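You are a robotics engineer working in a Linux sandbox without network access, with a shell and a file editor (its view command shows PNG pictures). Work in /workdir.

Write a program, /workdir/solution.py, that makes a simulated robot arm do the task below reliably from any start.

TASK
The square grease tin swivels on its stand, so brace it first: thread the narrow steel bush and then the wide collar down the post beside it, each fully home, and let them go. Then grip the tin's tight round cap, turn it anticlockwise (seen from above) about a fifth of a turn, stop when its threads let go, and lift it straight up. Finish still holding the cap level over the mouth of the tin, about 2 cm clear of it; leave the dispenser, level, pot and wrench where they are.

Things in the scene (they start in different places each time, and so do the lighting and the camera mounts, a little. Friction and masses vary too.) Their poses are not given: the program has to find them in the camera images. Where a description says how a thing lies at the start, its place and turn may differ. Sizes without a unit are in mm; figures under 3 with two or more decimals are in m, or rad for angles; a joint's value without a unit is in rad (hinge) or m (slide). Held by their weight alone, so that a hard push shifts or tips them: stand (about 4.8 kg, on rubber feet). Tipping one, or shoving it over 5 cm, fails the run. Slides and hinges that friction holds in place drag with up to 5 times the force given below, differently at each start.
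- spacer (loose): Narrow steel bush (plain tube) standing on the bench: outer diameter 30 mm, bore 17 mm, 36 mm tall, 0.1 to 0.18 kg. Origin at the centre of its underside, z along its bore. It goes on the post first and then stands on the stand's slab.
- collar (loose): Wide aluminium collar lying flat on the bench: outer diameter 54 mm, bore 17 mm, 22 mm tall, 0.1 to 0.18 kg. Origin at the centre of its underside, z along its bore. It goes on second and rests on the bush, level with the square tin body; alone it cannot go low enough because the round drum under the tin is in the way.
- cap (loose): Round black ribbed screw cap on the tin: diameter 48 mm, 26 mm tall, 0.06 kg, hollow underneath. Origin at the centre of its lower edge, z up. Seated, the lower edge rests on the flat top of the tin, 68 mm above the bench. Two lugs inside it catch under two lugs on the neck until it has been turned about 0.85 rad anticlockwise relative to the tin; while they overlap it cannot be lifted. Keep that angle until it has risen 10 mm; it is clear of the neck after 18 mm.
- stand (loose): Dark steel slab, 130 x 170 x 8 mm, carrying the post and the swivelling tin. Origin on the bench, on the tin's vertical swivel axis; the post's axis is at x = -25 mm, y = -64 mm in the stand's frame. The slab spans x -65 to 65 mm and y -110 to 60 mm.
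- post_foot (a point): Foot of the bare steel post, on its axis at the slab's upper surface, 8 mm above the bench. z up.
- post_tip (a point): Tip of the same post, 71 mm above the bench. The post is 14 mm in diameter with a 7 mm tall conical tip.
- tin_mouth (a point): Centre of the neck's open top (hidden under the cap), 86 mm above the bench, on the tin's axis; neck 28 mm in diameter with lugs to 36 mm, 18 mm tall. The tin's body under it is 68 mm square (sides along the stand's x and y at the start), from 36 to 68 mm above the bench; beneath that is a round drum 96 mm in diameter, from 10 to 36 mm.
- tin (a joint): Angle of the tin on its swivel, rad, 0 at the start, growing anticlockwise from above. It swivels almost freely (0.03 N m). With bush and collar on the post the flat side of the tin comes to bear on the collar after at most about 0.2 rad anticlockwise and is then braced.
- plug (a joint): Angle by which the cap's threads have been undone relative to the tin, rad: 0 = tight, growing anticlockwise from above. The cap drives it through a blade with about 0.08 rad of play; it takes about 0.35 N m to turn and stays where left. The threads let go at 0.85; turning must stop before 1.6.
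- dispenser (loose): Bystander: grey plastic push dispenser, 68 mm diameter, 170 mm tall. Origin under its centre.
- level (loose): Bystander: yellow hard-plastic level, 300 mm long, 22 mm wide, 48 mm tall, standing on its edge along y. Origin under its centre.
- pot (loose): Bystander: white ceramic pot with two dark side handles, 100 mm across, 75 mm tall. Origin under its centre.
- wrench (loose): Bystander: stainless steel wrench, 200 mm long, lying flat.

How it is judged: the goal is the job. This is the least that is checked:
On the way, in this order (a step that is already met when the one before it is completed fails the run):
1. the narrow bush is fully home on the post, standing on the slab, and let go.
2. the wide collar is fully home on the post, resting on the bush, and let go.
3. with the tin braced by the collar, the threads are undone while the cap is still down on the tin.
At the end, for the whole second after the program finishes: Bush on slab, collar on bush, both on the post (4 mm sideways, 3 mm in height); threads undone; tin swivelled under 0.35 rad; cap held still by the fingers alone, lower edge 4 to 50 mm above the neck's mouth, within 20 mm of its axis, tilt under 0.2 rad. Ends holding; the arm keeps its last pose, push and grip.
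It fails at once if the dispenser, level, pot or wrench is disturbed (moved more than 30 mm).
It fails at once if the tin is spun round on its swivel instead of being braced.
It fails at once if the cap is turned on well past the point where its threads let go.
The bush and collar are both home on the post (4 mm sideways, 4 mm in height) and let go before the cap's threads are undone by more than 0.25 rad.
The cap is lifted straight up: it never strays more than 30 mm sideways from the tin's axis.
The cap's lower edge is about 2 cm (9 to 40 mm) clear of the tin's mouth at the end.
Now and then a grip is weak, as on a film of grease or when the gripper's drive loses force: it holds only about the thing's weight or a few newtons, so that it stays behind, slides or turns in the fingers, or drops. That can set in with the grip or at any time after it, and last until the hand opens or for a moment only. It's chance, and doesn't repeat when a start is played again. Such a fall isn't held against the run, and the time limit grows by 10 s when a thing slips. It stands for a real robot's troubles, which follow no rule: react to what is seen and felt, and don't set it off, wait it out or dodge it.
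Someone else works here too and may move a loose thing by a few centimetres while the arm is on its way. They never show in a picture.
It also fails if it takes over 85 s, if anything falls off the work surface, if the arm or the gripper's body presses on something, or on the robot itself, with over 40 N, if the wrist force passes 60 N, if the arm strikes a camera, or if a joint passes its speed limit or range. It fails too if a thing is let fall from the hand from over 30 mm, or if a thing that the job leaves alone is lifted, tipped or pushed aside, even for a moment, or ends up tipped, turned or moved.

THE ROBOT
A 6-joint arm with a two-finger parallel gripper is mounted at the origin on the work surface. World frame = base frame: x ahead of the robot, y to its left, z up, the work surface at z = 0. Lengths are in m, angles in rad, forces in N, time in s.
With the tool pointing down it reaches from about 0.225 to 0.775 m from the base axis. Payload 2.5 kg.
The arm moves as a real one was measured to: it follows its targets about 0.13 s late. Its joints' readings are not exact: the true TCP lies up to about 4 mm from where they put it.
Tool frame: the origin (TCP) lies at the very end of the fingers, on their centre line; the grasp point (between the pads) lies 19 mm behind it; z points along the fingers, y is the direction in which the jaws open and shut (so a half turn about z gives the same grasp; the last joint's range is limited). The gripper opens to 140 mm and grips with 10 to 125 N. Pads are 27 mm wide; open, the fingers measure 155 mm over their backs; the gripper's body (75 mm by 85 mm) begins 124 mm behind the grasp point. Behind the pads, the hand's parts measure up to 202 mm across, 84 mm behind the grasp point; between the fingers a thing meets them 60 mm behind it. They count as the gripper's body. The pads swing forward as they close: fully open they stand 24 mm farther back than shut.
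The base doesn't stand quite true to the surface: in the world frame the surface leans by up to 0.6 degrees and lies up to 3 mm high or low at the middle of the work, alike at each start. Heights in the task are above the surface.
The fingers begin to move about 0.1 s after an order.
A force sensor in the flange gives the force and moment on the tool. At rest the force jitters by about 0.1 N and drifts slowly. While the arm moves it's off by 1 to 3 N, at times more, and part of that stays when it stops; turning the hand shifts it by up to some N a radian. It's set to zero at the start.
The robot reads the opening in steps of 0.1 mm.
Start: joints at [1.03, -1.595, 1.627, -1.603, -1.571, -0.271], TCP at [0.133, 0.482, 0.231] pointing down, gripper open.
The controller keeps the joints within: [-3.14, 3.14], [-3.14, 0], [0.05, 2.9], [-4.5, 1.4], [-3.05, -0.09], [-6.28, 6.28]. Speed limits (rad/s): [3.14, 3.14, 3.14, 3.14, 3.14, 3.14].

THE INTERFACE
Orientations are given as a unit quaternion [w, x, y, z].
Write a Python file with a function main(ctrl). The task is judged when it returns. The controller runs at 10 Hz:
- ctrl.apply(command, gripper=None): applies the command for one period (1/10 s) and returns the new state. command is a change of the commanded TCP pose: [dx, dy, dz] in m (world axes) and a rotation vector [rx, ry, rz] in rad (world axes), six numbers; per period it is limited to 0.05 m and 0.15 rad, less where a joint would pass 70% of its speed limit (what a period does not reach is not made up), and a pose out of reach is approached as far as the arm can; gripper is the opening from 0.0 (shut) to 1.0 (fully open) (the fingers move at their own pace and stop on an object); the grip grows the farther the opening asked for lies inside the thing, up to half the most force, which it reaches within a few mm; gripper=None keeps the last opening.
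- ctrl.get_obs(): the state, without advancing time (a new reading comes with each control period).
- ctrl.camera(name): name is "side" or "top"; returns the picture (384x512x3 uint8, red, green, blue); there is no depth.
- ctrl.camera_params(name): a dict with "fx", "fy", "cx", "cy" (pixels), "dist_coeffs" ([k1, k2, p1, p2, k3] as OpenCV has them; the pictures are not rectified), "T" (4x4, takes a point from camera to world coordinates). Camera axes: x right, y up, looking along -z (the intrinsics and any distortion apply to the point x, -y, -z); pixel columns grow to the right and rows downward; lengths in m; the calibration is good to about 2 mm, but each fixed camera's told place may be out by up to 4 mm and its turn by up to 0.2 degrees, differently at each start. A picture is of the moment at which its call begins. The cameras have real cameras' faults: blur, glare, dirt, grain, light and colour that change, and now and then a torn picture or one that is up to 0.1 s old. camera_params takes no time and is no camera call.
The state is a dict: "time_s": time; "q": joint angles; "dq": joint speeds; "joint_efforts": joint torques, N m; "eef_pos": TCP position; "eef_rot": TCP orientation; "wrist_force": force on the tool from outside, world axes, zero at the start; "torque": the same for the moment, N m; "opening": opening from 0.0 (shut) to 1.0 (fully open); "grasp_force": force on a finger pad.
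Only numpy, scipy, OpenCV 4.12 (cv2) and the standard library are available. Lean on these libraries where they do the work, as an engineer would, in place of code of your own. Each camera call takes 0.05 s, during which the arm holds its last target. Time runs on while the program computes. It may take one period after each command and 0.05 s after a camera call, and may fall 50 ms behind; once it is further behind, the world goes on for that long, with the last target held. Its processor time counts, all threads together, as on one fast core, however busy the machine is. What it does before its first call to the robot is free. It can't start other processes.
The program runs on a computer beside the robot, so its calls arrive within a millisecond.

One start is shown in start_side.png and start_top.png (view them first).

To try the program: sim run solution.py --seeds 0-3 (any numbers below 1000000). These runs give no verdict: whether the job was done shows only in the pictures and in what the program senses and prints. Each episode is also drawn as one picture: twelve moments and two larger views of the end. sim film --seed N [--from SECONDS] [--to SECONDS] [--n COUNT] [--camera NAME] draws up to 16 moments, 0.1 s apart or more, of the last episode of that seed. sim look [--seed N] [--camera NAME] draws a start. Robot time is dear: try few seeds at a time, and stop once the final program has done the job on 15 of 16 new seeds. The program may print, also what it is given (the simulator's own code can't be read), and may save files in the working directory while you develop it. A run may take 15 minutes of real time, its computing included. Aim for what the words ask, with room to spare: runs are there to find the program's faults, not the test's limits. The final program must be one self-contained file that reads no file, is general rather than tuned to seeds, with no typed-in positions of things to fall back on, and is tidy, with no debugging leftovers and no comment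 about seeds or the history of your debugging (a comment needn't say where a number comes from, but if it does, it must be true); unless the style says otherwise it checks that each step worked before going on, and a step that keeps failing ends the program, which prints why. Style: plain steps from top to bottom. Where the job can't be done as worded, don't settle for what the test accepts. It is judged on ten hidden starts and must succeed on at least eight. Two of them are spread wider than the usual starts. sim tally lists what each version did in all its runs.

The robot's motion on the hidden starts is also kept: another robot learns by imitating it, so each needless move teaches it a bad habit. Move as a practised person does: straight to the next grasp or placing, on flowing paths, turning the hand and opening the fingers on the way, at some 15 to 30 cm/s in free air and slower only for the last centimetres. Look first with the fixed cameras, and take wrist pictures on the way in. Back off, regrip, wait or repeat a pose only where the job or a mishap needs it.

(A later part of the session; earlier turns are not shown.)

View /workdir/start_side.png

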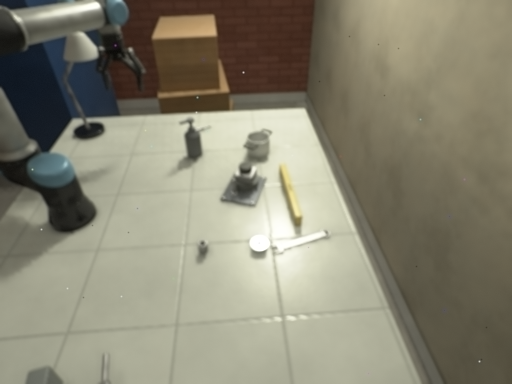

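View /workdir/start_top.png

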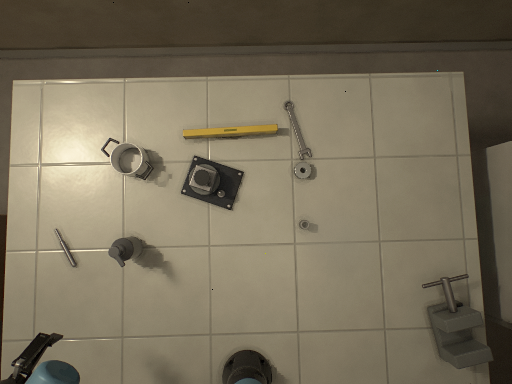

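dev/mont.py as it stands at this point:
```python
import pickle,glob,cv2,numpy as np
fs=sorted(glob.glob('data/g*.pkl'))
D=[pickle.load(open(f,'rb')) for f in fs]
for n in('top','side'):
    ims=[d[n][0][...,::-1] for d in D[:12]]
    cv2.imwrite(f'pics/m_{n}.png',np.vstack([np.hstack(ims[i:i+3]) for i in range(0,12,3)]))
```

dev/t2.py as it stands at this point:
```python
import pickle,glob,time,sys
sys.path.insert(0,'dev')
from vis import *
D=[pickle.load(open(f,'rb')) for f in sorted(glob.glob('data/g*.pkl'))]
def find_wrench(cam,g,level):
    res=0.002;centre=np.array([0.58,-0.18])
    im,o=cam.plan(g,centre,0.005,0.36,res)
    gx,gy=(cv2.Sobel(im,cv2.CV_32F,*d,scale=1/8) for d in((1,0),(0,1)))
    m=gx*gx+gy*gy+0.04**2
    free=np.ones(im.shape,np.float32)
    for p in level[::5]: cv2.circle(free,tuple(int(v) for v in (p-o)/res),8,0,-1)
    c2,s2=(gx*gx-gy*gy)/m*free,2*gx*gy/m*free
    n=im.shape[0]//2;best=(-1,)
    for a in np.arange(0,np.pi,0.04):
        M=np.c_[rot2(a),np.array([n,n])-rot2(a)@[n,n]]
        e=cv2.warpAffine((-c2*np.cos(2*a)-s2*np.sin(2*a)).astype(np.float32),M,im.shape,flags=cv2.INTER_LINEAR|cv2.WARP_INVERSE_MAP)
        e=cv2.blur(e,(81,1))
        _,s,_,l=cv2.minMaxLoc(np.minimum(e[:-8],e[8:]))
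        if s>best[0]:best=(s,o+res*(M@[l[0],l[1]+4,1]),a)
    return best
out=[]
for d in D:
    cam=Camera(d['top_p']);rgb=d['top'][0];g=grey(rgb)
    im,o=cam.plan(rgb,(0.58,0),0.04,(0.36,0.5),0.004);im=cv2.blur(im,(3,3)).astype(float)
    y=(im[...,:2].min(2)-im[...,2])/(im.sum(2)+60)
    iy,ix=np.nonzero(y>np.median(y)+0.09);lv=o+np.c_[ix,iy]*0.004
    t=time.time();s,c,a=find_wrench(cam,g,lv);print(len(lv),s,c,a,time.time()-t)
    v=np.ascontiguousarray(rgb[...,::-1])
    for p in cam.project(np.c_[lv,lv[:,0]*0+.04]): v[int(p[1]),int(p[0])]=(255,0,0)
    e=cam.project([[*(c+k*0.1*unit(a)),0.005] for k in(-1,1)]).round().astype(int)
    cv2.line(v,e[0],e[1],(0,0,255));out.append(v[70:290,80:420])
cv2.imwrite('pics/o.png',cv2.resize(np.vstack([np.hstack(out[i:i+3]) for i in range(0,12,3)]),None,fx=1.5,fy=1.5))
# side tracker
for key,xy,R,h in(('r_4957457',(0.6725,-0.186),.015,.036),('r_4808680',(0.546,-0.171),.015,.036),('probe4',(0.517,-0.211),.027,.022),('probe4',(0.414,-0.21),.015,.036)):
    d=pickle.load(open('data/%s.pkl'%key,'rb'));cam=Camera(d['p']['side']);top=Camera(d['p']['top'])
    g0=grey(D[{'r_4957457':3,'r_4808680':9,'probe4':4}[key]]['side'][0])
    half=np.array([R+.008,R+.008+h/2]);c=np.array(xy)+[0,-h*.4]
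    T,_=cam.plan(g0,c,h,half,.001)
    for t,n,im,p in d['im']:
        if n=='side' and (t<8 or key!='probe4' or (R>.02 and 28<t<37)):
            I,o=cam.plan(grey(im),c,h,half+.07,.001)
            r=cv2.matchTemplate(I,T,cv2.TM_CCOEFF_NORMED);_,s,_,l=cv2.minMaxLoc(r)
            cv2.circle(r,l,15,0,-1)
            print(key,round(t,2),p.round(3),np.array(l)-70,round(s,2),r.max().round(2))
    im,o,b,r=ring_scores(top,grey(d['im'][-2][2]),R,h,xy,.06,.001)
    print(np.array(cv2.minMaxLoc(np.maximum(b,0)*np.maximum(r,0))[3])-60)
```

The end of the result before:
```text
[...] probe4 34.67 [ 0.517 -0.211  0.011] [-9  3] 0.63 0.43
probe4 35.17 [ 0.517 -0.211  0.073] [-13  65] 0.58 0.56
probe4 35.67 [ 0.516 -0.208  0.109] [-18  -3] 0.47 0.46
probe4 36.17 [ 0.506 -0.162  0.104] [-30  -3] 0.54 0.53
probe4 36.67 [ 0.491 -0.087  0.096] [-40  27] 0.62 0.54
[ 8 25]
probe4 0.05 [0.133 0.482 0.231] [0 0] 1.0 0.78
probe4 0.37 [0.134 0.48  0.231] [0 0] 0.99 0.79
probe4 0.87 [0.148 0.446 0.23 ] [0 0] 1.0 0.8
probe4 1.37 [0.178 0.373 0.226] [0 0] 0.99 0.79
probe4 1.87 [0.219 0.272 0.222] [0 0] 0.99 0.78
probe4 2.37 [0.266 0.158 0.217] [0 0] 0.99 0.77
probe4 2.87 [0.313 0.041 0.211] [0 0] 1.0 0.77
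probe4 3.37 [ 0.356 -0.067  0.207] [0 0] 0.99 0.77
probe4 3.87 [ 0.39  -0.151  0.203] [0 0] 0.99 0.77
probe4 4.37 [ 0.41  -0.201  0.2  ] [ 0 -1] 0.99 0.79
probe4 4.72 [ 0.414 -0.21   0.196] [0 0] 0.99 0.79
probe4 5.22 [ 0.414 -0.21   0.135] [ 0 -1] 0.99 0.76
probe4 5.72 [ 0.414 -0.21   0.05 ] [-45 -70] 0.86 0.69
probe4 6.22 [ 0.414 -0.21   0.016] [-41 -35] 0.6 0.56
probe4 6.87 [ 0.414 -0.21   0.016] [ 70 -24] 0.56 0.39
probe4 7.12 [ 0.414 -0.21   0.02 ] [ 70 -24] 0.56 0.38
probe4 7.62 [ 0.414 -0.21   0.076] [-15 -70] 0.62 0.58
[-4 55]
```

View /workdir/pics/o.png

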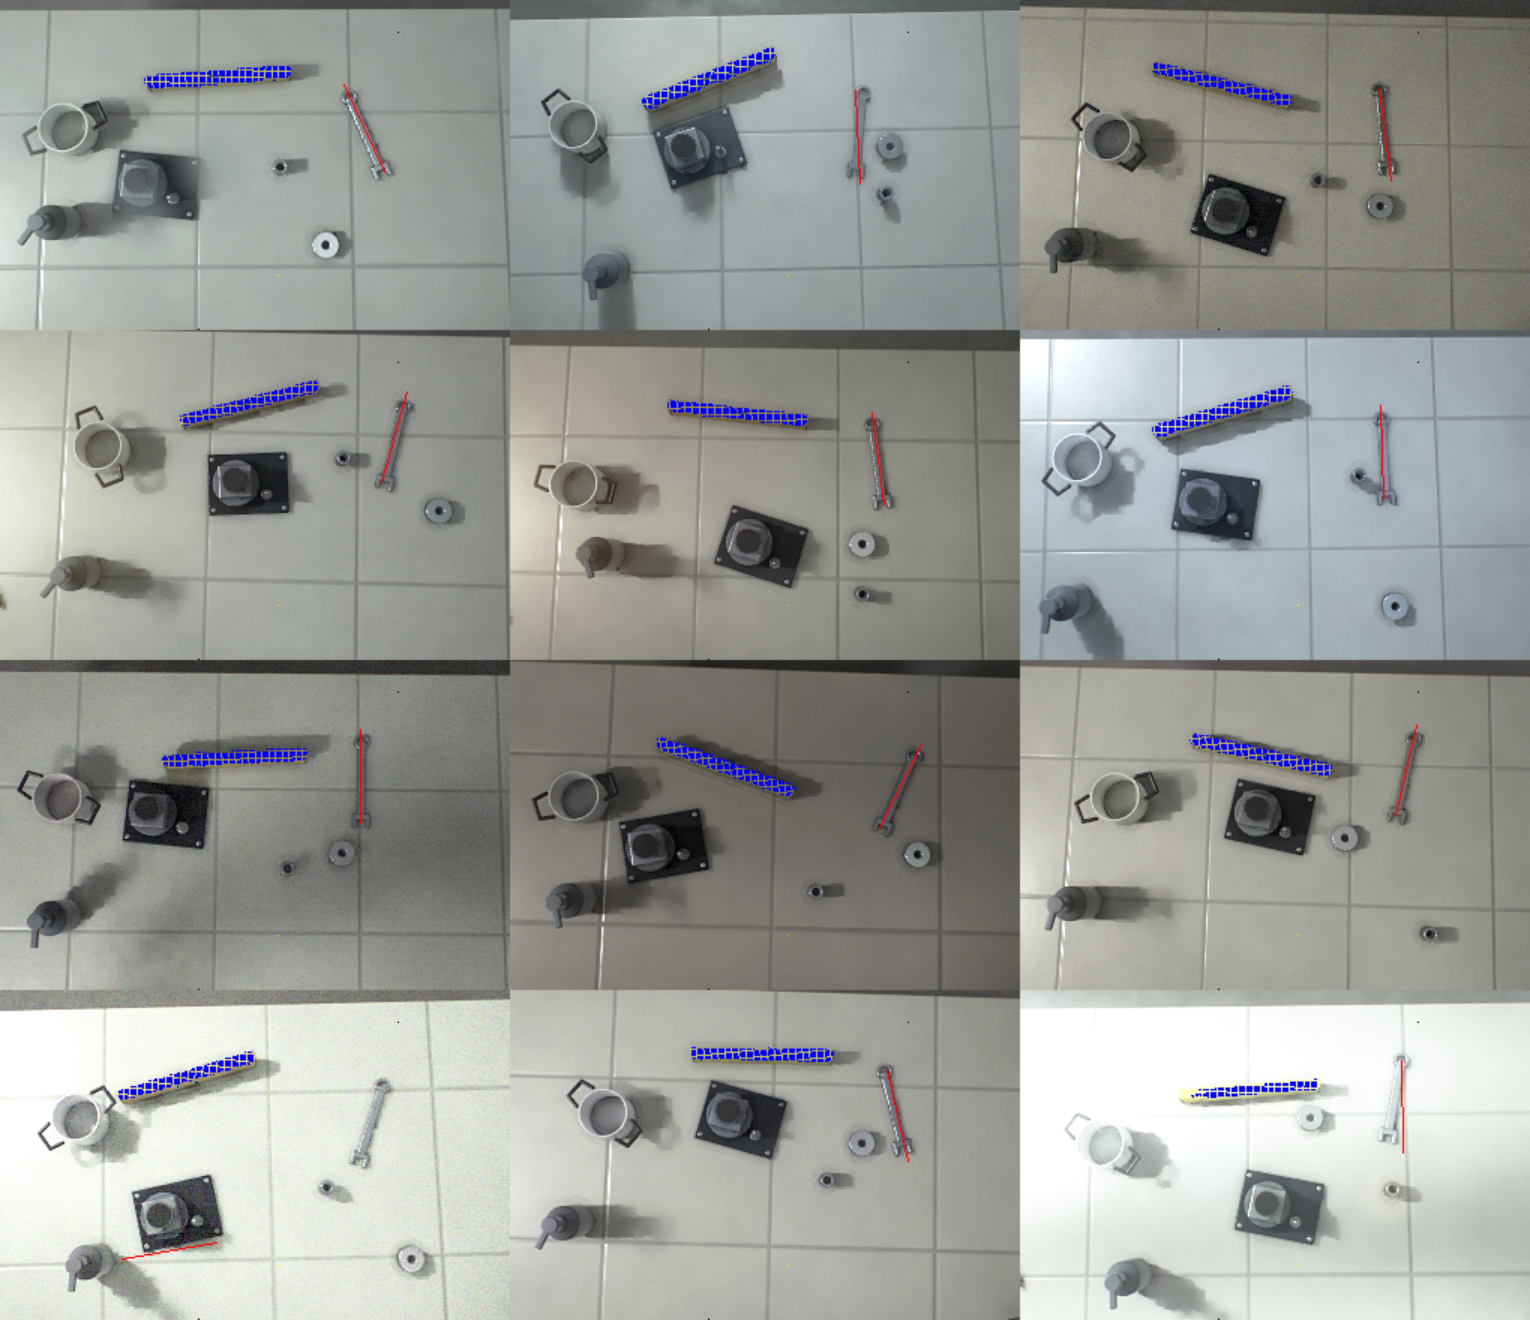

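```bash
cd /workdir; cat > solution.py <<'E'
"""Brace the grease tin with the bush and the collar, then unscrew its cap and lift it off.

The top camera finds the things, the side camera follows a ring while the arm hides it from
above, and the wrist sensor guides the threading and the unscrewing.
A pose is [x, y, height above the bench, direction of the jaws, pitch about the jaws].
"""
import cv2
import numpy as np
from scipy.ndimage import map_coordinates
from scipy.optimize import least_squares
from scipy.spatial.transform import Rotation

cv2.setNumThreads(1)

# The stand, in its own frame.
SLAB_HALF = np.array([0.065, 0.085])
SLAB_CENTRE = np.array([0.0, -0.025])
SLAB_TOP = 0.008
POST = np.array([-0.025, -0.064])
POST_TIP = 0.071
POST_YAW = -0.35            # jaws this way pass the drum and the tin on either side of the post
BORE_RADIUS = 0.0085
CAP_WIDTH = 0.048
CAP_GRIP = 0.074            # height of the fingertips on the cap
CAP_LIFT = 0.018 + 0.022    # the neck, and the gap above its mouth
CAP_TURN = 1.02             # how far to drive the threads, which let go at 0.85

# The robot.
BENCH_Z, BENCH_LEAN = 0.0008, 0.0087    # the bench, as touched off: z = BENCH_Z + BENCH_LEAN * y
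HAND_EYE = np.array([0.002, 0.0])       # mean offset from the top camera's x, y to the arm's
STROKE = 0.140
PERIOD = 0.1
SPEED, ACCEL, TURN_RATE = 0.28, 0.7, 0.9
LOOK_POSE = np.array([0.30, -0.05, 0.20])   # the arm here leaves the work open to the top camera
WORK_CENTRE, WORK_HALF = np.array([0.56, -0.03]), np.array([0.30, 0.54])
TRIES = 4


class Failure(Exception):
    """The job cannot go on."""


class Mishap(Exception):
    """A step went wrong and may be tried again."""


def unit(angle):
    return np.array([np.cos(angle), np.sin(angle)])


def rot2(angle):
    return np.column_stack([unit(angle), unit(angle + np.pi / 2)])


def pose(xy, height, yaw, pitch=0.0):
    return np.array([xy[0], xy[1], height, yaw, pitch])


def shorten(vector, by):
    return vector * max(0.0, 1 - by / (np.linalg.norm(vector) + 1e-9))


# ---------------------------------------------------------------- seeing

class Camera:
    def __init__(self, ctrl, name):
        self.ctrl, self.name = ctrl, name
        p = ctrl.camera_params(name)
        self.K = np.array([[p["fx"], 0, p["cx"]], [0, p["fy"], p["cy"]], [0, 0, 1.0]])
        self.dist = np.asarray(p["dist_coeffs"], float)
        T = np.asarray(p["T"])
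        self.pos = T[:3, 3]
        self.R = np.diag([1.0, -1.0, -1.0]) @ T[:3, :3].T

    def shoot(self):
        self.rgb = self.ctrl.camera(self.name)
        self.grey = np.log(self.rgb.astype(np.float32).mean(2) + 20)

    def plan(self, image, centre, z, half, res):
        """The image on the level plane at z (columns along x, rows along y), and its origin."""
        n = np.round(np.broadcast_to(half, 2) / res).astype(int)
        origin = np.asarray(centre) - n * res
        H = self.R @ np.column_stack([[res, 0, 0], [0, res, 0], np.append(origin, z) - self.pos])
        maps = cv2.initUndistortRectifyMap(self.K, self.dist, np.linalg.inv(H), np.eye(3),
                                           tuple((2 * n + 1).tolist()), cv2.CV_32FC1)
        return cv2.remap(image, *maps, cv2.INTER_CUBIC, borderMode=cv2.BORDER_REPLICATE), origin

    def sample(self, xy, z):
        """The last picture's log brightness at the points xy, z."""
        points = np.concatenate([xy, np.broadcast_to(z, xy.shape[:-1])[..., None]], -1)
        uv = cv2.projectPoints((points.reshape(-1, 3) - self.pos) @ self.R.T,
                               np.zeros(3), np.zeros(3), self.K, self.dist)[0][:, 0]
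        return map_coordinates(self.grey, uv.T[::-1], order=1, mode="nearest").reshape(xy.shape[:-1])


def grid(half, res):
    ticks = np.arange(-round(half / res), round(half / res) + 1) * res
    return np.stack(np.meshgrid(ticks, ticks), -1)


def circle(radius, n=24):
    return radius * unit(np.linspace(0, 2 * np.pi, n, endpoint=False)).T


def find_stand(top):
    """The tin's axis, the stand's turn, and the share of the slab's outline that was seen."""
    res = 0.004
    view, origin = top.plan(cv2.GaussianBlur(top.grey, (0, 0), 0.8), WORK_CENTRE, SLAB_TOP, WORK_HALF, res)
    cells = grid(0.124, res)
    matches = []
    for yaw in np.arange(-np.pi / 2, np.pi / 2, 0.1):
        gap = (np.abs(cells @ rot2(yaw)) - SLAB_HALF).max(-1)
        outside, inside = (gap > 0) & (gap < 0.011), (gap < 0) & (gap > -0.011)
        kernel = (outside / outside.sum() - inside / inside.sum()).astype(np.float32)
        _, score, _, at = cv2.minMaxLoc(cv2.matchTemplate(view, kernel, cv2.TM_CCORR))
        matches.append((score, origin + np.array(at) * res - cells[0, 0], yaw))
    _, centre, yaw = max(matches, key=lambda m: m[0])

    # Fit the rectangle to the dark-to-light steps across its four sides.
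    normals = np.repeat(circle(1.0, 4), 18, axis=0)
    along = np.tile(np.linspace(-0.88, 0.88, 18), 4)[:, None]
    outline = (normals + along * normals[:, ::-1]) * SLAB_HALF
    for reach in (0.010, 0.005):
        offsets = np.arange(-reach, reach + 1e-6, 0.0005)
        points, out = centre + outline @ rot2(yaw).T, normals @ rot2(yaw).T
        z = np.where(((top.pos[:2] - points) * out).sum(1) > 0, 0.0, SLAB_TOP)[:, None]
        light, dark = (np.exp(top.sample(points[:, None] + (offsets[:, None] + d) * out[:, None], z))
                       for d in (0.002, -0.002))
        step = light - dark
        weight = np.maximum(step - 0.6 * step.max(1, keepdims=True), 0) ** 2 + 1e-12
        edge = points + out * (weight @ offsets / weight.sum(1))[:, None]
        fit = least_squares(lambda v: (((edge - v[:2]) @ rot2(v[2]) - outline) * normals).sum(1) - v[3],
                            [*centre, yaw, 0.0], loss="cauchy", f_scale=0.0007, x_scale=[1, 1, 10, 1])
        centre, yaw = fit.x[:2], fit.x[2]

    # The tin is lighter than the slab, which tells the two ends apart.
    yaw = max((yaw, yaw - np.copysign(np.pi, yaw)),
              key=lambda a: top.sample(centre - rot2(a) @ SLAB_CENTRE + circle(0.036), 0.05).mean())
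    return centre - rot2(yaw) @ SLAB_CENTRE, yaw, np.mean(np.abs(fit.fun) < 0.0015)


def ring_scores(top, radius, z, centre, half, res):
    """Maps of how well a dark bore, and a round rim of this radius, fit at each place."""
    view, origin = top.plan(top.grey, centre, z, half, res)
    slope = (cv2.Sobel(view, cv2.CV_32F, 1, 0) + 1j * cv2.Sobel(view, cv2.CV_32F, 0, 1)) / (8 * res)
    slope /= np.abs(slope) + 8.0
    cells = grid(radius + 0.005, res) @ [1, 1j]

    def radial(r, order):
        band = np.exp(-0.5 * ((np.abs(cells) - r) / 0.0012) ** 2)
        kernel = band / band.sum() * np.exp(1j * order * np.angle(cells))
        field = slope ** order
        return sum(cv2.filter2D(part(field).astype(np.float32), -1, part(kernel).astype(np.float32))
                   for part in (np.real, np.imag)).clip(0)

    return radial(BORE_RADIUS, 1), radial(radius, 2), origin


def find_ring(top, radius, z):
    """The centre of a ring whose upper face is at z, or None."""
    centre = WORK_CENTRE
    for half, res in ((WORK_HALF, 0.0015), (radius + 0.012, 0.0004)):
        bore, rim, origin = ring_scores(top, radius, z, centre, half, res)
        _, score, _, at = cv2.minMaxLoc(bore * bore * rim)
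        centre = origin + np.array(at) * res
    return centre if score > 0.17 else None


def find_level(top):
    """Points on the yellow level."""
    res = 0.004
    view, origin = top.plan(top.rgb, WORK_CENTRE, 0.04, WORK_HALF + 0.06, res)
    view = cv2.blur(view, (3, 3)).astype(float)
    yellow = (view[..., :2].min(2) - view[..., 2]) / (view.sum(2) + 60)
    return origin + np.argwhere(yellow > np.median(yellow) + 0.07)[:, ::-1] * res


def find_wrench(top, others):
    """Points covering the wrench: the clearest 200 mm bar away from the points `others`."""
    res, half = 0.002, 0.38
    view, origin = top.plan(top.rgb.mean(2).astype(np.uint8), WORK_CENTRE - [0, 0.12], 0.005, half, res)
    ground = cv2.medianBlur(view, 31).astype(np.float32)
    contrast = np.minimum(np.abs(view - ground) / (ground + 20), 0.2)
    contrast = cv2.morphologyEx(cv2.blur(contrast, (3, 3)), cv2.MORPH_OPEN, np.ones((5, 5)))
    for point in others:
        cv2.circle(contrast, ((point - origin) / res).astype(int).tolist(), 6, 0, -1)
    middle = np.full(2, round(half / res))
    matches = []
    for yaw in np.arange(0, np.pi, 0.05):
        M = np.column_stack([rot2(yaw), middle - rot2(yaw) @ middle])
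        bars = cv2.blur(cv2.warpAffine(contrast, M, view.shape, flags=cv2.WARP_INVERSE_MAP), (101, 7))
        _, score, _, at = cv2.minMaxLoc(bars[10:-10] - np.maximum(bars[:-20], bars[20:]))
        matches.append((score, origin + res * (M @ [at[0], at[1] + 10, 1]), yaw))
    _, centre, yaw = max(matches, key=lambda m: m[0])
    shape = [(u, v * (0.020 if abs(u) > 0.065 else 0.010))
             for u in np.linspace(-0.105, 0.105, 22) for v in (-1, 0, 1)]
    return centre + np.array(shape) @ rot2(yaw).T


class Ring:
    """The bush or the collar, and where it was last seen."""

    def __init__(self, name, width, height, grip, seat):
        self.name, self.width, self.height = name, width, height
        self.grip = grip        # height of the fingertips above its underside
        self.seat = seat        # height of its underside when it is home
        self.xy, self.floor = None, 0.0

    def side_view(self, side, margin):
        half = self.width / 2 + 0.008 + np.array([0, self.height / 2]) + margin
        centre = self.first_xy - [0, 0.4 * self.height]
        return side.plan(side.grey, centre, self.floor + self.height, half, 0.001)[0]

    def remember(self, xy, floor, side):
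        self.xy = self.first_xy = xy
        self.floor = floor
        self.patch = self.side_view(side, 0.0)

    def follow(self, side):
        """Update the place from a new side picture; True if the ring shows in it."""
        reach = 0.07
        side.shoot()
        match = cv2.matchTemplate(self.side_view(side, reach), self.patch, cv2.TM_CCOEFF_NORMED)
        _, score, _, at = cv2.minMaxLoc(match)
        col, row = np.round((self.xy - self.first_xy + reach) / 0.001).astype(int)
        if score > max(0.8, match[row, col] + 0.04):
            self.xy = self.first_xy + np.array(at) * 0.001 - reach
        return score > 0.9


class Scene:
    def __init__(self, ctrl):
        self.top, self.side = Camera(ctrl, "top"), Camera(ctrl, "side")
        self.bush = Ring("bush", 0.030, 0.036, grip=0.015, seat=SLAB_TOP)
        self.collar = Ring("collar", 0.054, 0.022, grip=0.005, seat=SLAB_TOP + 0.036)
        self.post_felt = np.zeros(2)    # how far the post was felt to be from where it was seen

    def survey(self):
        for _ in range(TRIES):
            self.top.shoot()
            self.tin, self.yaw, seen = find_stand(self.top)
            rings = {ring: find_ring(self.top, ring.width / 2, ring.height)
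                     for ring in (self.bush, self.collar)}
            missing = [ring.name for ring, xy in rings.items() if xy is None] + ["stand"] * int(seen < 0.5)
            if not missing:
                break
        else:
            raise Failure("cannot see the " + " or the ".join(missing))
        self.side.shoot()
        for ring, xy in rings.items():
            ring.remember(xy, 0.0, self.side)
        self.level = find_level(self.top)
        self.wrench = find_wrench(self.top, np.vstack([self.level[::3], self.slab()]))

    def check_stand(self):
        """Take a new top picture, and note it if the stand shows in another place."""
        self.top.shoot()
        tin, yaw, seen = find_stand(self.top)
        if seen > 0.8 and np.linalg.norm(tin + rot2(yaw) @ POST - self.post()) > 0.004:
            self.tin, self.yaw = tin, yaw

    def post(self):
        return self.tin + rot2(self.yaw) @ POST

    def slab(self):
        return self.tin + (grid(1.0, 0.125).reshape(-1, 2) * SLAB_HALF + SLAB_CENTRE) @ rot2(self.yaw).T

    def post_yaw(self):
        """Direction of the jaws at the post."""
        return (self.yaw + POST_YAW + np.pi / 2) % np.pi - np.pi / 2

    def pick_pose(self, ring, opening):
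        """The grasp that keeps the fingers off the neighbours and turns the hand the least."""
        tips = ring.floor + ring.grip
        things = [(self.level, 0.048), (self.wrench, 0.010), (self.slab(), 0.012 - ring.floor),
                  (self.tin + circle(0.048), 0.068), (self.post() + circle(0.015), POST_TIP)]
        things += [(other.xy + circle(other.width / 2), other.height)
                   for other in (self.bush, self.collar) if other is not ring and other.xy is not None]
        points = np.vstack([np.column_stack([xy - ring.xy, np.full(len(xy), z - tips)])
                            for xy, z in things if z > tips - 0.004])
        hand = np.column_stack([opening / 2 + 0.008 + 0.3 * points[:, 2].clip(0), np.full(len(points), 0.014)])

        def merit(turn):
            local = np.abs(points[:, :2] @ rot2(self.post_yaw() + turn))
            return min(np.linalg.norm((local - hand).clip(0), axis=1).min(), 0.014) - 0.003 * abs(turn)

        turn = max(np.linspace(-1.6, 1.6, 33), key=merit)
        return pose(ring.xy + HAND_EYE, tips, self.post_yaw() + turn)

    def find_again(self, ring):
        """Look for a ring after a mishap; True if it is home on the post."""
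        self.check_stand()
        self.side.shoot()
        radius = ring.width / 2
        xy = find_ring(self.top, radius, ring.height)
        if xy is not None and np.linalg.norm(xy - self.post()) > 0.012:
            on_slab = (np.abs((xy - self.tin) @ rot2(self.yaw) - SLAB_CENTRE) < SLAB_HALF).all()
            ring.remember(xy, SLAB_TOP * on_slab, self.side)
            return False
        _, rim, _ = ring_scores(self.top, radius, ring.seat + ring.height, self.post(), radius + 0.012, 0.001)
        n = len(rim) // 2
        if rim[n - 3:n + 4, n - 3:n + 4].max() > 0.3:
            return True
        raise Failure(f"cannot find the {ring.name} again")


# ---------------------------------------------------------------- moving

def plan_arch(start, goal, rise, apex, fall, end_speed):
    """Poses, a period apart: straight up to `rise`, over `apex`, and straight down from `fall`."""
    rise, fall = max(rise, start[2]), max(fall, goal[2])
    apex = max(apex, rise, fall)
    a, b, middle = start[:2], goal[:2], (start[:2] + goal[:2]) / 2
    t = np.linspace(0, 1, 120)[1:, None]
    path = [start[None, :3]]
    for p, q, r in (((*a, start[2]), (*a, (start[2] + rise) / 2), (*a, rise)),
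                    ((*a, rise), (*a, apex), (*middle, apex)),
                    ((*middle, apex), (*b, apex), (*b, fall)),
                    ((*b, fall), (*b, (fall + goal[2]) / 2), (*b, goal[2]))):
        path.append((1 - t) ** 2 * p + 2 * t * (1 - t) * q + t ** 2 * r)
    path = np.vstack(path)
    length = np.append(0, np.cumsum(np.linalg.norm(np.diff(path, axis=0), axis=1) + 1e-9))
    s = np.linspace(0, length[-1], 200)
    ds = s[1]
    path = np.column_stack([np.interp(s, length, column) for column in path.T])

    # The hand turns on the arch itself, not on the straight ends.
    u = np.interp(s, [rise - start[2], s[-1] - (fall - goal[2]) + 1e-6], [0, 1])
    angles = start[3:] + (u * u * (3 - 2 * u))[:, None] * (goal[3:] - start[3:])
    bend = np.linalg.norm(np.gradient(np.gradient(path, ds, axis=0), ds, axis=0), axis=1)
    twist = np.linalg.norm(np.gradient(angles, ds, axis=0), axis=1)
    speed = np.minimum.reduce([np.full(len(s), SPEED), np.sqrt(1.5 * ACCEL / (bend + 1e-6)),
                               TURN_RATE / (twist + 1e-6)])
    speed[0], speed[-1] = 0.0, end_speed
    speed = np.sqrt((speed ** 2 + 2 * ACCEL * np.abs(s[:, None] - s)).min(1))
    time = np.append(0, np.cumsum(2 * ds / (speed[1:] + speed[:-1])))
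    ticks = np.linspace(0, time[-1], int(np.ceil(time[-1] / PERIOD)) + 1)[1:]
    return np.column_stack([np.interp(ticks, time, column) for column in np.hstack([path, angles]).T])


class Arm:
    def __init__(self, ctrl):
        self.ctrl = ctrl
        self.force_zero, self.torque_zero = np.zeros(3), 0.0
        self.read(ctrl.get_obs())
        self.target = self.pose.copy()

    def read(self, obs):
        x, y, z = obs["eef_pos"]
        jaws = Rotation.from_quat(obs["eef_rot"], scalar_first=True).apply([0, 1, 0])
        self.pose = pose((x, y), z - BENCH_Z - BENCH_LEAN * y, np.arctan2(jaws[1], jaws[0]))
        self.force = obs["wrist_force"] - self.force_zero
        self.torque = obs["torque"][2] - self.torque_zero
        self.width = obs["opening"] * STROKE
        self.squeeze = obs["grasp_force"]

    def tare(self):
        self.force_zero = self.force_zero + self.force
        self.torque_zero += self.torque
        self.force, self.torque = np.zeros(3), 0.0

    def step(self, target, width=None):
        """Command a pose, and an opening in m, for one period."""
        move = target[:3] - self.target[:3]
        move[2] += BENCH_LEAN * move[1]
        new, old = (Rotation.from_euler("ZX", p[3:]) for p in (target, self.target))
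        self.target = np.array(target)
        self.read(self.ctrl.apply(np.append(move, (new * old.inv()).as_rotvec()),
                                  None if width is None else width / STROKE))

    def comply(self, rise=0.0, turn=0.0, width=None):
        """One step that gives way to sideways force."""
        give = np.clip(1e-4 * shorten(self.force[:2], 1.5), -0.0015, 0.0015)
        self.step(self.target + pose(give, rise, turn), width)

    def ease(self, turn=0.0, width=None):
        """One step that gives way to force in every direction."""
        self.comply(np.clip(3e-5 * shorten(self.force[2], 1.5), -0.001, 0.001), turn, width)

    def halt(self, back=0.0):
        """Stop where the arm is now, or `back` above that."""
        self.step(pose(self.pose[:2], self.pose[2] + back, *self.target[3:]))

    def holds(self, width):
        return width - 0.008 < self.width < width + 0.003

    def travel(self, goal, rise, apex, fall, width=None, end_speed=0.0, watch=None):
        """Follow an arch to the goal. `watch` runs after each period and may return a new goal."""
        path = list(plan_arch(self.target, goal, rise, apex, fall, end_speed))
        wanted, shift = np.zeros(5), np.zeros(5)
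        most = np.array([0.008, 0.008, 0.008, 0.05, 0.05])
        start, here = self.target[2], self.target
        while path or np.any(shift != wanted):
            lag = wanted - shift
            shift = wanted if (np.abs(lag) <= most).all() else shift + lag / np.abs(lag / most).max()
            # Keep above the things until the hand is over a goal that has moved.
            if path and (path[0][2] > min(here[2], fall) or np.all(shift == wanted)):
                here = path.pop(0)
            self.step(here + shift, width)
            if np.linalg.norm(self.force) > 15 and abs(self.pose[2] - start) > 0.004:
                self.halt(0.003)
                raise Mishap("the hand met something on its way")
            new_goal = watch() if watch else None
            if new_goal is not None:
                wanted = new_goal - goal

    def close_on(self, width):
        """Grip a thing of this width; True if the grip is sound."""
        for _ in range(8):
            before = self.width
            self.ease(width=width - 0.014)
            if abs(self.width - before) < 0.0005 and self.width < width + 0.003:
                break
        return self.holds(width) and self.squeeze > 30

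    def let_go(self, width):
        for _ in range(6):
            self.step(self.target, width)
            if self.width > width - 0.012 and self.squeeze < 1:
                return
        raise Failure("the fingers do not open")


# ---------------------------------------------------------------- the steps of the job

def pick_up(arm, scene, ring):
    opening = ring.width + 0.028
    count = 0

    def watch():
        nonlocal count
        count += 1
        # The side camera looks along y from above, so the fingers hide what lies behind them.
        clear = arm.pose[1] - ring.xy[1] + arm.pose[2] - ring.floor - ring.height - ring.width / 2
        if 0.035 < clear < 0.45 and count % (2 if clear < 0.12 else 3) == 0:
            ring.follow(scene.side)
            return scene.pick_pose(ring, opening)

    arm.travel(scene.pick_pose(ring, opening), rise=0.080, apex=0.120, fall=0.055, width=opening, watch=watch)
    scene.check_stand()
    if not arm.close_on(ring.width):
        arm.let_go(opening)
        raise Mishap(f"no sound grip on the {ring.name}")


def carry_to_post(arm, scene, ring):
    def watch():
        if not arm.holds(ring.width):
            raise Mishap(f"the {ring.name} slipped out of the fingers")

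    goal = pose(scene.post() + HAND_EYE + scene.post_felt, POST_TIP + 0.007 + ring.grip, scene.post_yaw())
    arm.travel(goal, rise=0.050 + ring.grip, apex=0.115 + ring.grip, fall=goal[2] + 0.004,
               end_speed=0.02, watch=watch)


def lower_ring(arm, ring):
    """Lower the ring, letting the post's cone steer it; the height at which it is stopped, or None."""
    while arm.target[2] - ring.grip > ring.seat - 0.004:
        if not arm.holds(ring.width):
            raise Mishap(f"the {ring.name} slipped out of the fingers")
        height, push, side = arm.pose[2] - ring.grip, arm.force[2], np.linalg.norm(arm.force[:2])
        if push > 22 or (push > 6 and side < 0.5 * push):
            arm.halt(0.0003)
            return height
        left = arm.target[2] - ring.grip - ring.seat
        if height > POST_TIP + 0.002:
            arm.tare()
        step = 0.001 if left < 0.0035 else 0.005 if height < POST_TIP - 0.007 and left > 0.022 else 0.002
        arm.comply(-step * np.clip(1.3 - max(push, side) / 10, 0.1, 1))
    return None


def thread_on_post(arm, scene, ring):
    """Slide the ring down the post and let it go; True if it was felt to be home."""
    aim, yaw = arm.target[:2], arm.target[3]
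    search = [0.008 * unit(yaw + a) for a in (0, np.pi, np.pi / 2, -np.pi / 2)] + list(circle(0.014, 8))
    for offset in search:
        height = lower_ring(arm, ring)
        if height is None or height < POST_TIP - 0.006:
            break
        # Its face has come down on the tip: hop to the next place round the aim.
        arm.travel(pose(aim + offset, height + 0.003 + ring.grip, yaw), rise=height + 0.002 + ring.grip,
                   apex=height + 0.006 + ring.grip, fall=0.0, end_speed=0.02)
    else:
        raise Failure(f"the {ring.name} does not go onto the post")
    home = height is not None and abs(height - ring.seat) < 0.003
    if home:
        scene.post_felt = arm.pose[:2] - scene.post() - HAND_EYE
    arm.let_go(ring.width + 0.022)
    return home


def fit_ring(arm, scene, ring):
    for _ in range(TRIES):
        try:
            pick_up(arm, scene, ring)
            carry_to_post(arm, scene, ring)
            if thread_on_post(arm, scene, ring):
                break
            raise Mishap(f"the {ring.name} was not felt to be home")
        except Mishap as mishap:
            print(mishap)
            arm.travel(pose(LOOK_POSE, LOOK_POSE[2], arm.target[3]), rise=0.09, apex=0.0, fall=0.0)
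            if scene.find_again(ring):
                break
    else:
        raise Failure(f"the {ring.name} is not on the post after {TRIES} tries")
    ring.xy = None


def grip_cap(arm, xy, yaw):
    opening = CAP_WIDTH + 0.028
    for _ in range(TRIES):
        arm.travel(pose(xy, CAP_GRIP, yaw), rise=0.074, apex=0.092, fall=0.078, width=opening)
        arm.step(arm.target)
        arm.tare()
        if arm.close_on(CAP_WIDTH):
            return
        arm.let_go(opening)
    raise Failure("no sound grip on the cap")


def turn_cap(arm, angle):
    """Drive the threads on by `angle`; returns how far they went before the grip slipped, if it did.

    The torque is slight while the slack is taken up, climbs as the tin bears on the collar, and is
    steady while the threads turn: only the turning at that steady torque counts.
    """
    turns, torques = [], []
    driven = slack = 0.0
    while driven + arm.target[3] - arm.pose[3] < angle and slack < 0.65 and arm.holds(CAP_WIDTH):
        before = arm.pose[3]
        arm.ease(turn=min(0.03 * (len(turns) + 1), 0.08))
        turns.append(arm.pose[3] - before)
        torques.append(-arm.torque)
        if torques[-1] > 3.0:
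            raise Failure("the cap is jammed")
        loaded = [t for t in torques if t > 0.24]
        steady = np.median(loaded) if loaded else np.inf
        driven = np.sum(np.array(turns)[np.array(torques) > 0.85 * steady])
        slack += turns[-1] * (torques[-1] < 0.24)
    driven += (arm.target[3] - arm.pose[3]) * (torques[-1] > 0.24)
    arm.ease()
    # Let the twist out of the fingers, or the cap would bind and then spring round as it rises.
    for _ in range(6):
        if -arm.torque < 0.3:
            break
        arm.ease(turn=0.06 * arm.torque)
    return driven


def lift_cap(arm):
    """Lift the cap straight up; False if its lugs still catch."""
    seat = arm.target[2]
    for height in np.append([0.0007, 0.0015, 0.0025, 0.004], np.array([0.19, 0.34, 0.56, 0.78, 0.93, 1, 1, 1, 1]) * CAP_LIFT):
        arm.comply(seat + height - arm.target[2]) if height < 0.018 else arm.step(pose(arm.target, seat + height, arm.target[3]))
        if arm.force[2] < -14:
            arm.step(pose(arm.target, seat, arm.target[3]))
            return False
    return True


def open_tin(arm, scene):
    xy, yaw = scene.tin + HAND_EYE + scene.post_felt / 2, scene.post_yaw()
    grip_cap(arm, xy, yaw)
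    left = CAP_TURN
    for _ in range(2 * TRIES):
        if left > 0.1:
            left -= turn_cap(arm, left)
        xy = arm.pose[:2]
        if left > 0.1:
            print("the cap slipped in the fingers")
        elif not lift_cap(arm):
            print("the cap's lugs still catch")
            left = 0.2
            continue
        elif arm.holds(CAP_WIDTH):
            return
        else:
            print("the cap slipped out of the fingers")
        arm.let_go(CAP_WIDTH + 0.028)
        grip_cap(arm, xy, yaw if left > 0.1 else arm.target[3])
    raise Failure("the cap does not come off")


def main(ctrl):
    try:
        arm, scene = Arm(ctrl), Scene(ctrl)
        scene.survey()
        fit_ring(arm, scene, scene.bush)
        fit_ring(arm, scene, scene.collar)
        open_tin(arm, scene)
        print("done: the tin is braced and its cap is held above it")
    except (Failure, Mishap) as why:
        print("stopped:", why)
E
cat > dev/t3.py <<'E'
import pickle,glob,time,sys
sys.path.insert(0,'.')
from solution import *
np.set_printoptions(precision=4,suppress=True,linewidth=160)
D=[pickle.load(open(f,'rb')) for f in sorted(glob.glob('data/g*.pkl'))]
class C:
    def __init__(s,d):s.d=d
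    def camera_params(s,n):return s.d[n+'_p']
    def camera(s,n):return s.d[n][0]
out=[]
for d in D:
    S=Scene(C(d));t=time.time();S.survey();t=time.time()-t
    v=cv2.resize(d['top'][0][...,::-1],None,fx=2,fy=2,interpolation=cv2.INTER_CUBIC)
    def pr(xy,z): return (cv2.projectPoints((np.c_[xy,np.full(len(xy),z)]-S.top.pos)@S.top.R.T,np.zeros(3),np.zeros(3),S.top.K,S.top.dist)[0][:,0]*2+.5).round().astype(int)
    for p in pr(S.wrench,.005): cv2.circle(v,p,1,(0,0,255),-1)
    sc=[]
    for r in(S.bush,S.collar):
        g=S.pick_pose(r,r.width+.028)
        cv2.polylines(v,[pr(r.xy+(np.array([[1,1],[1,-1],[-1,-1],[-1,1]])*[r.width/2+.022,.0135])@rot2(g[3]).T,r.grip)],True,(0,255,0))
        b,rim,_=ring_scores(S.top,r.width/2,r.height,r.xy,r.width/2+.012,.0004);sc+=[(b*b*rim).max(),g[3]-S.post_yaw()]
    print(round(t,2),S.tin,round(S.yaw,3),S.bush.xy,S.collar.xy,np.array(sc))
    out.append(v[170:560,280:800])
while len(out)%3: out.append(out[0]*0)
cv2.imwrite('pics/o.png',np.vstack([np.hstack(out[i:i+3]) for i in range(0,len(out),3)]))
p=plan_arch(pose((.133,.482),.226,-.27),pose((.55,-.2),.015,-.5),.08,.12,.055,0);print(np.c_[p[1:],np.linalg.norm(np.diff(p[:,:3],axis=0),axis=1)])
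p=plan_arch(pose((.55,-.2),.015,-.5),pose((.5,.05),.093,-.3),.065,.13,.097,0.02);print(np.c_[p[1:],np.linalg.norm(np.diff(p[:,:3],axis=0),axis=1)])
E
python3 dev/t3.py
```

View /workdir/pics/o.png

```text
0.2 [0.5751 0.1978] -0.1 [ 0.6057 -0.0825] [ 0.4475 -0.1736] [0.2873 0.     0.4889 0.    ]
0.2 [0.6408 0.1413] 0.31 [ 0.5435 -0.2696] [ 0.6421 -0.2842] [0.3275 0.     0.3534 0.    ]
0.2 [0.5131 0.0679] -0.288 [ 0.5795 -0.1219] [ 0.5277 -0.2535] [0.2701 0.     0.3189 0.    ]
0.2 [0.6135 0.036 ] 0.055 [ 0.6717 -0.1868] [ 0.566  -0.3874] [0.2566 0.     0.3476 0.    ]
0.2 [0.5164 0.0215] -0.297 [ 0.4141 -0.2104] [ 0.5169 -0.2115] [0.3269 0.     0.3786 0.    ]
0.2 [0.5875 0.1199] -0.153 [ 0.6384 -0.204 ] [ 0.3695 -0.2704] [0.2697 0.     0.3414 0.    ]
0.2 [0.6389 0.1811] -0.09 [ 0.5244 -0.0994] [ 0.5578 -0.2111] [0.221  0.     0.3082 0.    ]
0.2 [0.5524 0.1943] 0.199 [ 0.4704 -0.1474] [ 0.5514 -0.36  ] [0.2581 0.     0.425  0.    ]
0.2 [0.6326 0.0293] -0.191 [ 0.3965 -0.3221] [ 0.5859 -0.1508] [0.3192 0.     0.4101 0.    ]
0.2 [0.4952 0.1663] 0.193 [ 0.5454 -0.1718] [ 0.3946 -0.3401] [0.2233 0.     0.3723 0.    ]
0.2 [0.6681 0.0437] -0.248 [ 0.5364 -0.1631] [ 0.617  -0.2363] [0.3557 0.     0.3245 0.    ]
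0.2 [0.5047 0.0066] -0.2 [ 0.5349 -0.252 ] [ 0.6886 -0.0844] [ 0.3359  0.      0.2724 -0.3   ]
[[ 0.1402  0.4702  0.226  -0.2702  0.      0.0098]
 [ 0.1493  0.4554  0.226  -0.2709  0.      0.0173]
 [ 0.1619  0.4348  0.226  -0.2726  0.      0.0242]
 [ 0.1764  0.4111  0.226  -0.2758  0.      0.0278]
 [ 0.1909  0.3873  0.226  -0.2801  0.      0.0278]
 [ 0.2054  0.3636  0.226  -0.2854  0.      0.0278]
 [ 0.2199  0.3398  0.226  -0.2917  0.      0.0278]
 [ 0.2344  0.3161  0.226  -0.2989  0.      0.0278]
 [ 0.249   0.2923  0.226  -0.3068  0.      0.0278]
 [ 0.2635  0.2686  0.226  -0.3154  0.      0.0278]
 [ 0.278   0.2448  0.226  -0.3246  0.      0.0278]
 [ 0.2925  0.2211  0.226  -0.3343  0.      0.0278]
 [ 0.307   0.1974  0.226  -0.3444  0.      0.0278]
 [ 0.3216  0.1736  0.226  -0.3549  0.      0.0278]
 [ 0.3361  0.1499  0.226  -0.3656  0.      0.0278]
 [ 0.3506  0.1261  0.2259 -0.3765  0.      0.0278]
 [ 0.3651  0.1024  0.2254 -0.3874  0.      0.0278]
 [ 0.3796  0.0787  0.2244 -0.3983  0.      0.0278]
 [ 0.3941  0.0549  0.2229 -0.4091  0.      0.0278]
 [ 0.4086  0.0313  0.2207 -0.4197  0.      0.0278]
 [ 0.423   0.0077  0.2177 -0.43    0.      0.0278]
 [ 0.4374 -0.0159  0.214  -0.44    0.      0.0278]
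 [ 0.4517 -0.0393  0.2092 -0.4495  0.      0.0278]
 [ 0.4659 -0.0624  0.2032 -0.4584  0.      0.0278]
 [ 0.4799 -0.0853  0.1958 -0.4668  0.      0.0278]
 [ 0.4936 -0.1077  0.1866 -0.4744  0.      0.0278]
 [ 0.5068 -0.1294  0.1752 -0.4811  0.      0.0278]
 [ 0.5193 -0.1498  0.161  -0.487   0.      0.0278]
 [ 0.5305 -0.1682  0.1435 -0.4919  0.      0.0278]
 [ 0.5398 -0.1834  0.1222 -0.4957  0.      0.0278]
 [ 0.5463 -0.194   0.0974 -0.4984  0.      0.0278]
 [ 0.5496 -0.1993  0.0703 -0.4998  0.      0.0278]
 [ 0.55   -0.2     0.0462 -0.5     0.      0.0242]
 [ 0.55   -0.2     0.0288 -0.5     0.      0.0173]
 [ 0.55   -0.2     0.019  -0.5     0.      0.0098]
 [ 0.55   -0.2     0.015  -0.5     0.      0.004 ]]
[[ 0.55   -0.2     0.0285 -0.5     0.      0.0101]
 [ 0.55   -0.2     0.0453 -0.5     0.      0.0168]
 [ 0.55   -0.1999  0.0687 -0.4999  0.      0.0234]
 [ 0.5488 -0.194   0.0904 -0.4956  0.      0.0225]
 [ 0.5458 -0.1789  0.1075 -0.4853  0.      0.023 ]
 [ 0.541  -0.1551  0.1196 -0.4672  0.      0.0271]
 [ 0.5358 -0.129   0.1261 -0.444   0.      0.0274]
 [ 0.5304 -0.1022  0.1291 -0.4178  0.      0.0275]
 [ 0.5251 -0.0753  0.13   -0.3903  0.      0.0275]
 [ 0.5197 -0.0484  0.1296 -0.3635  0.      0.0275]
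 [ 0.5143 -0.0215  0.128  -0.3392  0.      0.0275]
 [ 0.509   0.0052  0.1247 -0.3193  0.      0.0275]
 [ 0.5042  0.0292  0.1184 -0.3064  0.      0.0253]
 [ 0.501   0.0449  0.109  -0.3012  0.      0.0186]
 [ 0.5     0.0499  0.0983 -0.3     0.      0.0118]
 [ 0.5     0.05    0.093  -0.3     0.      0.0053]]
```

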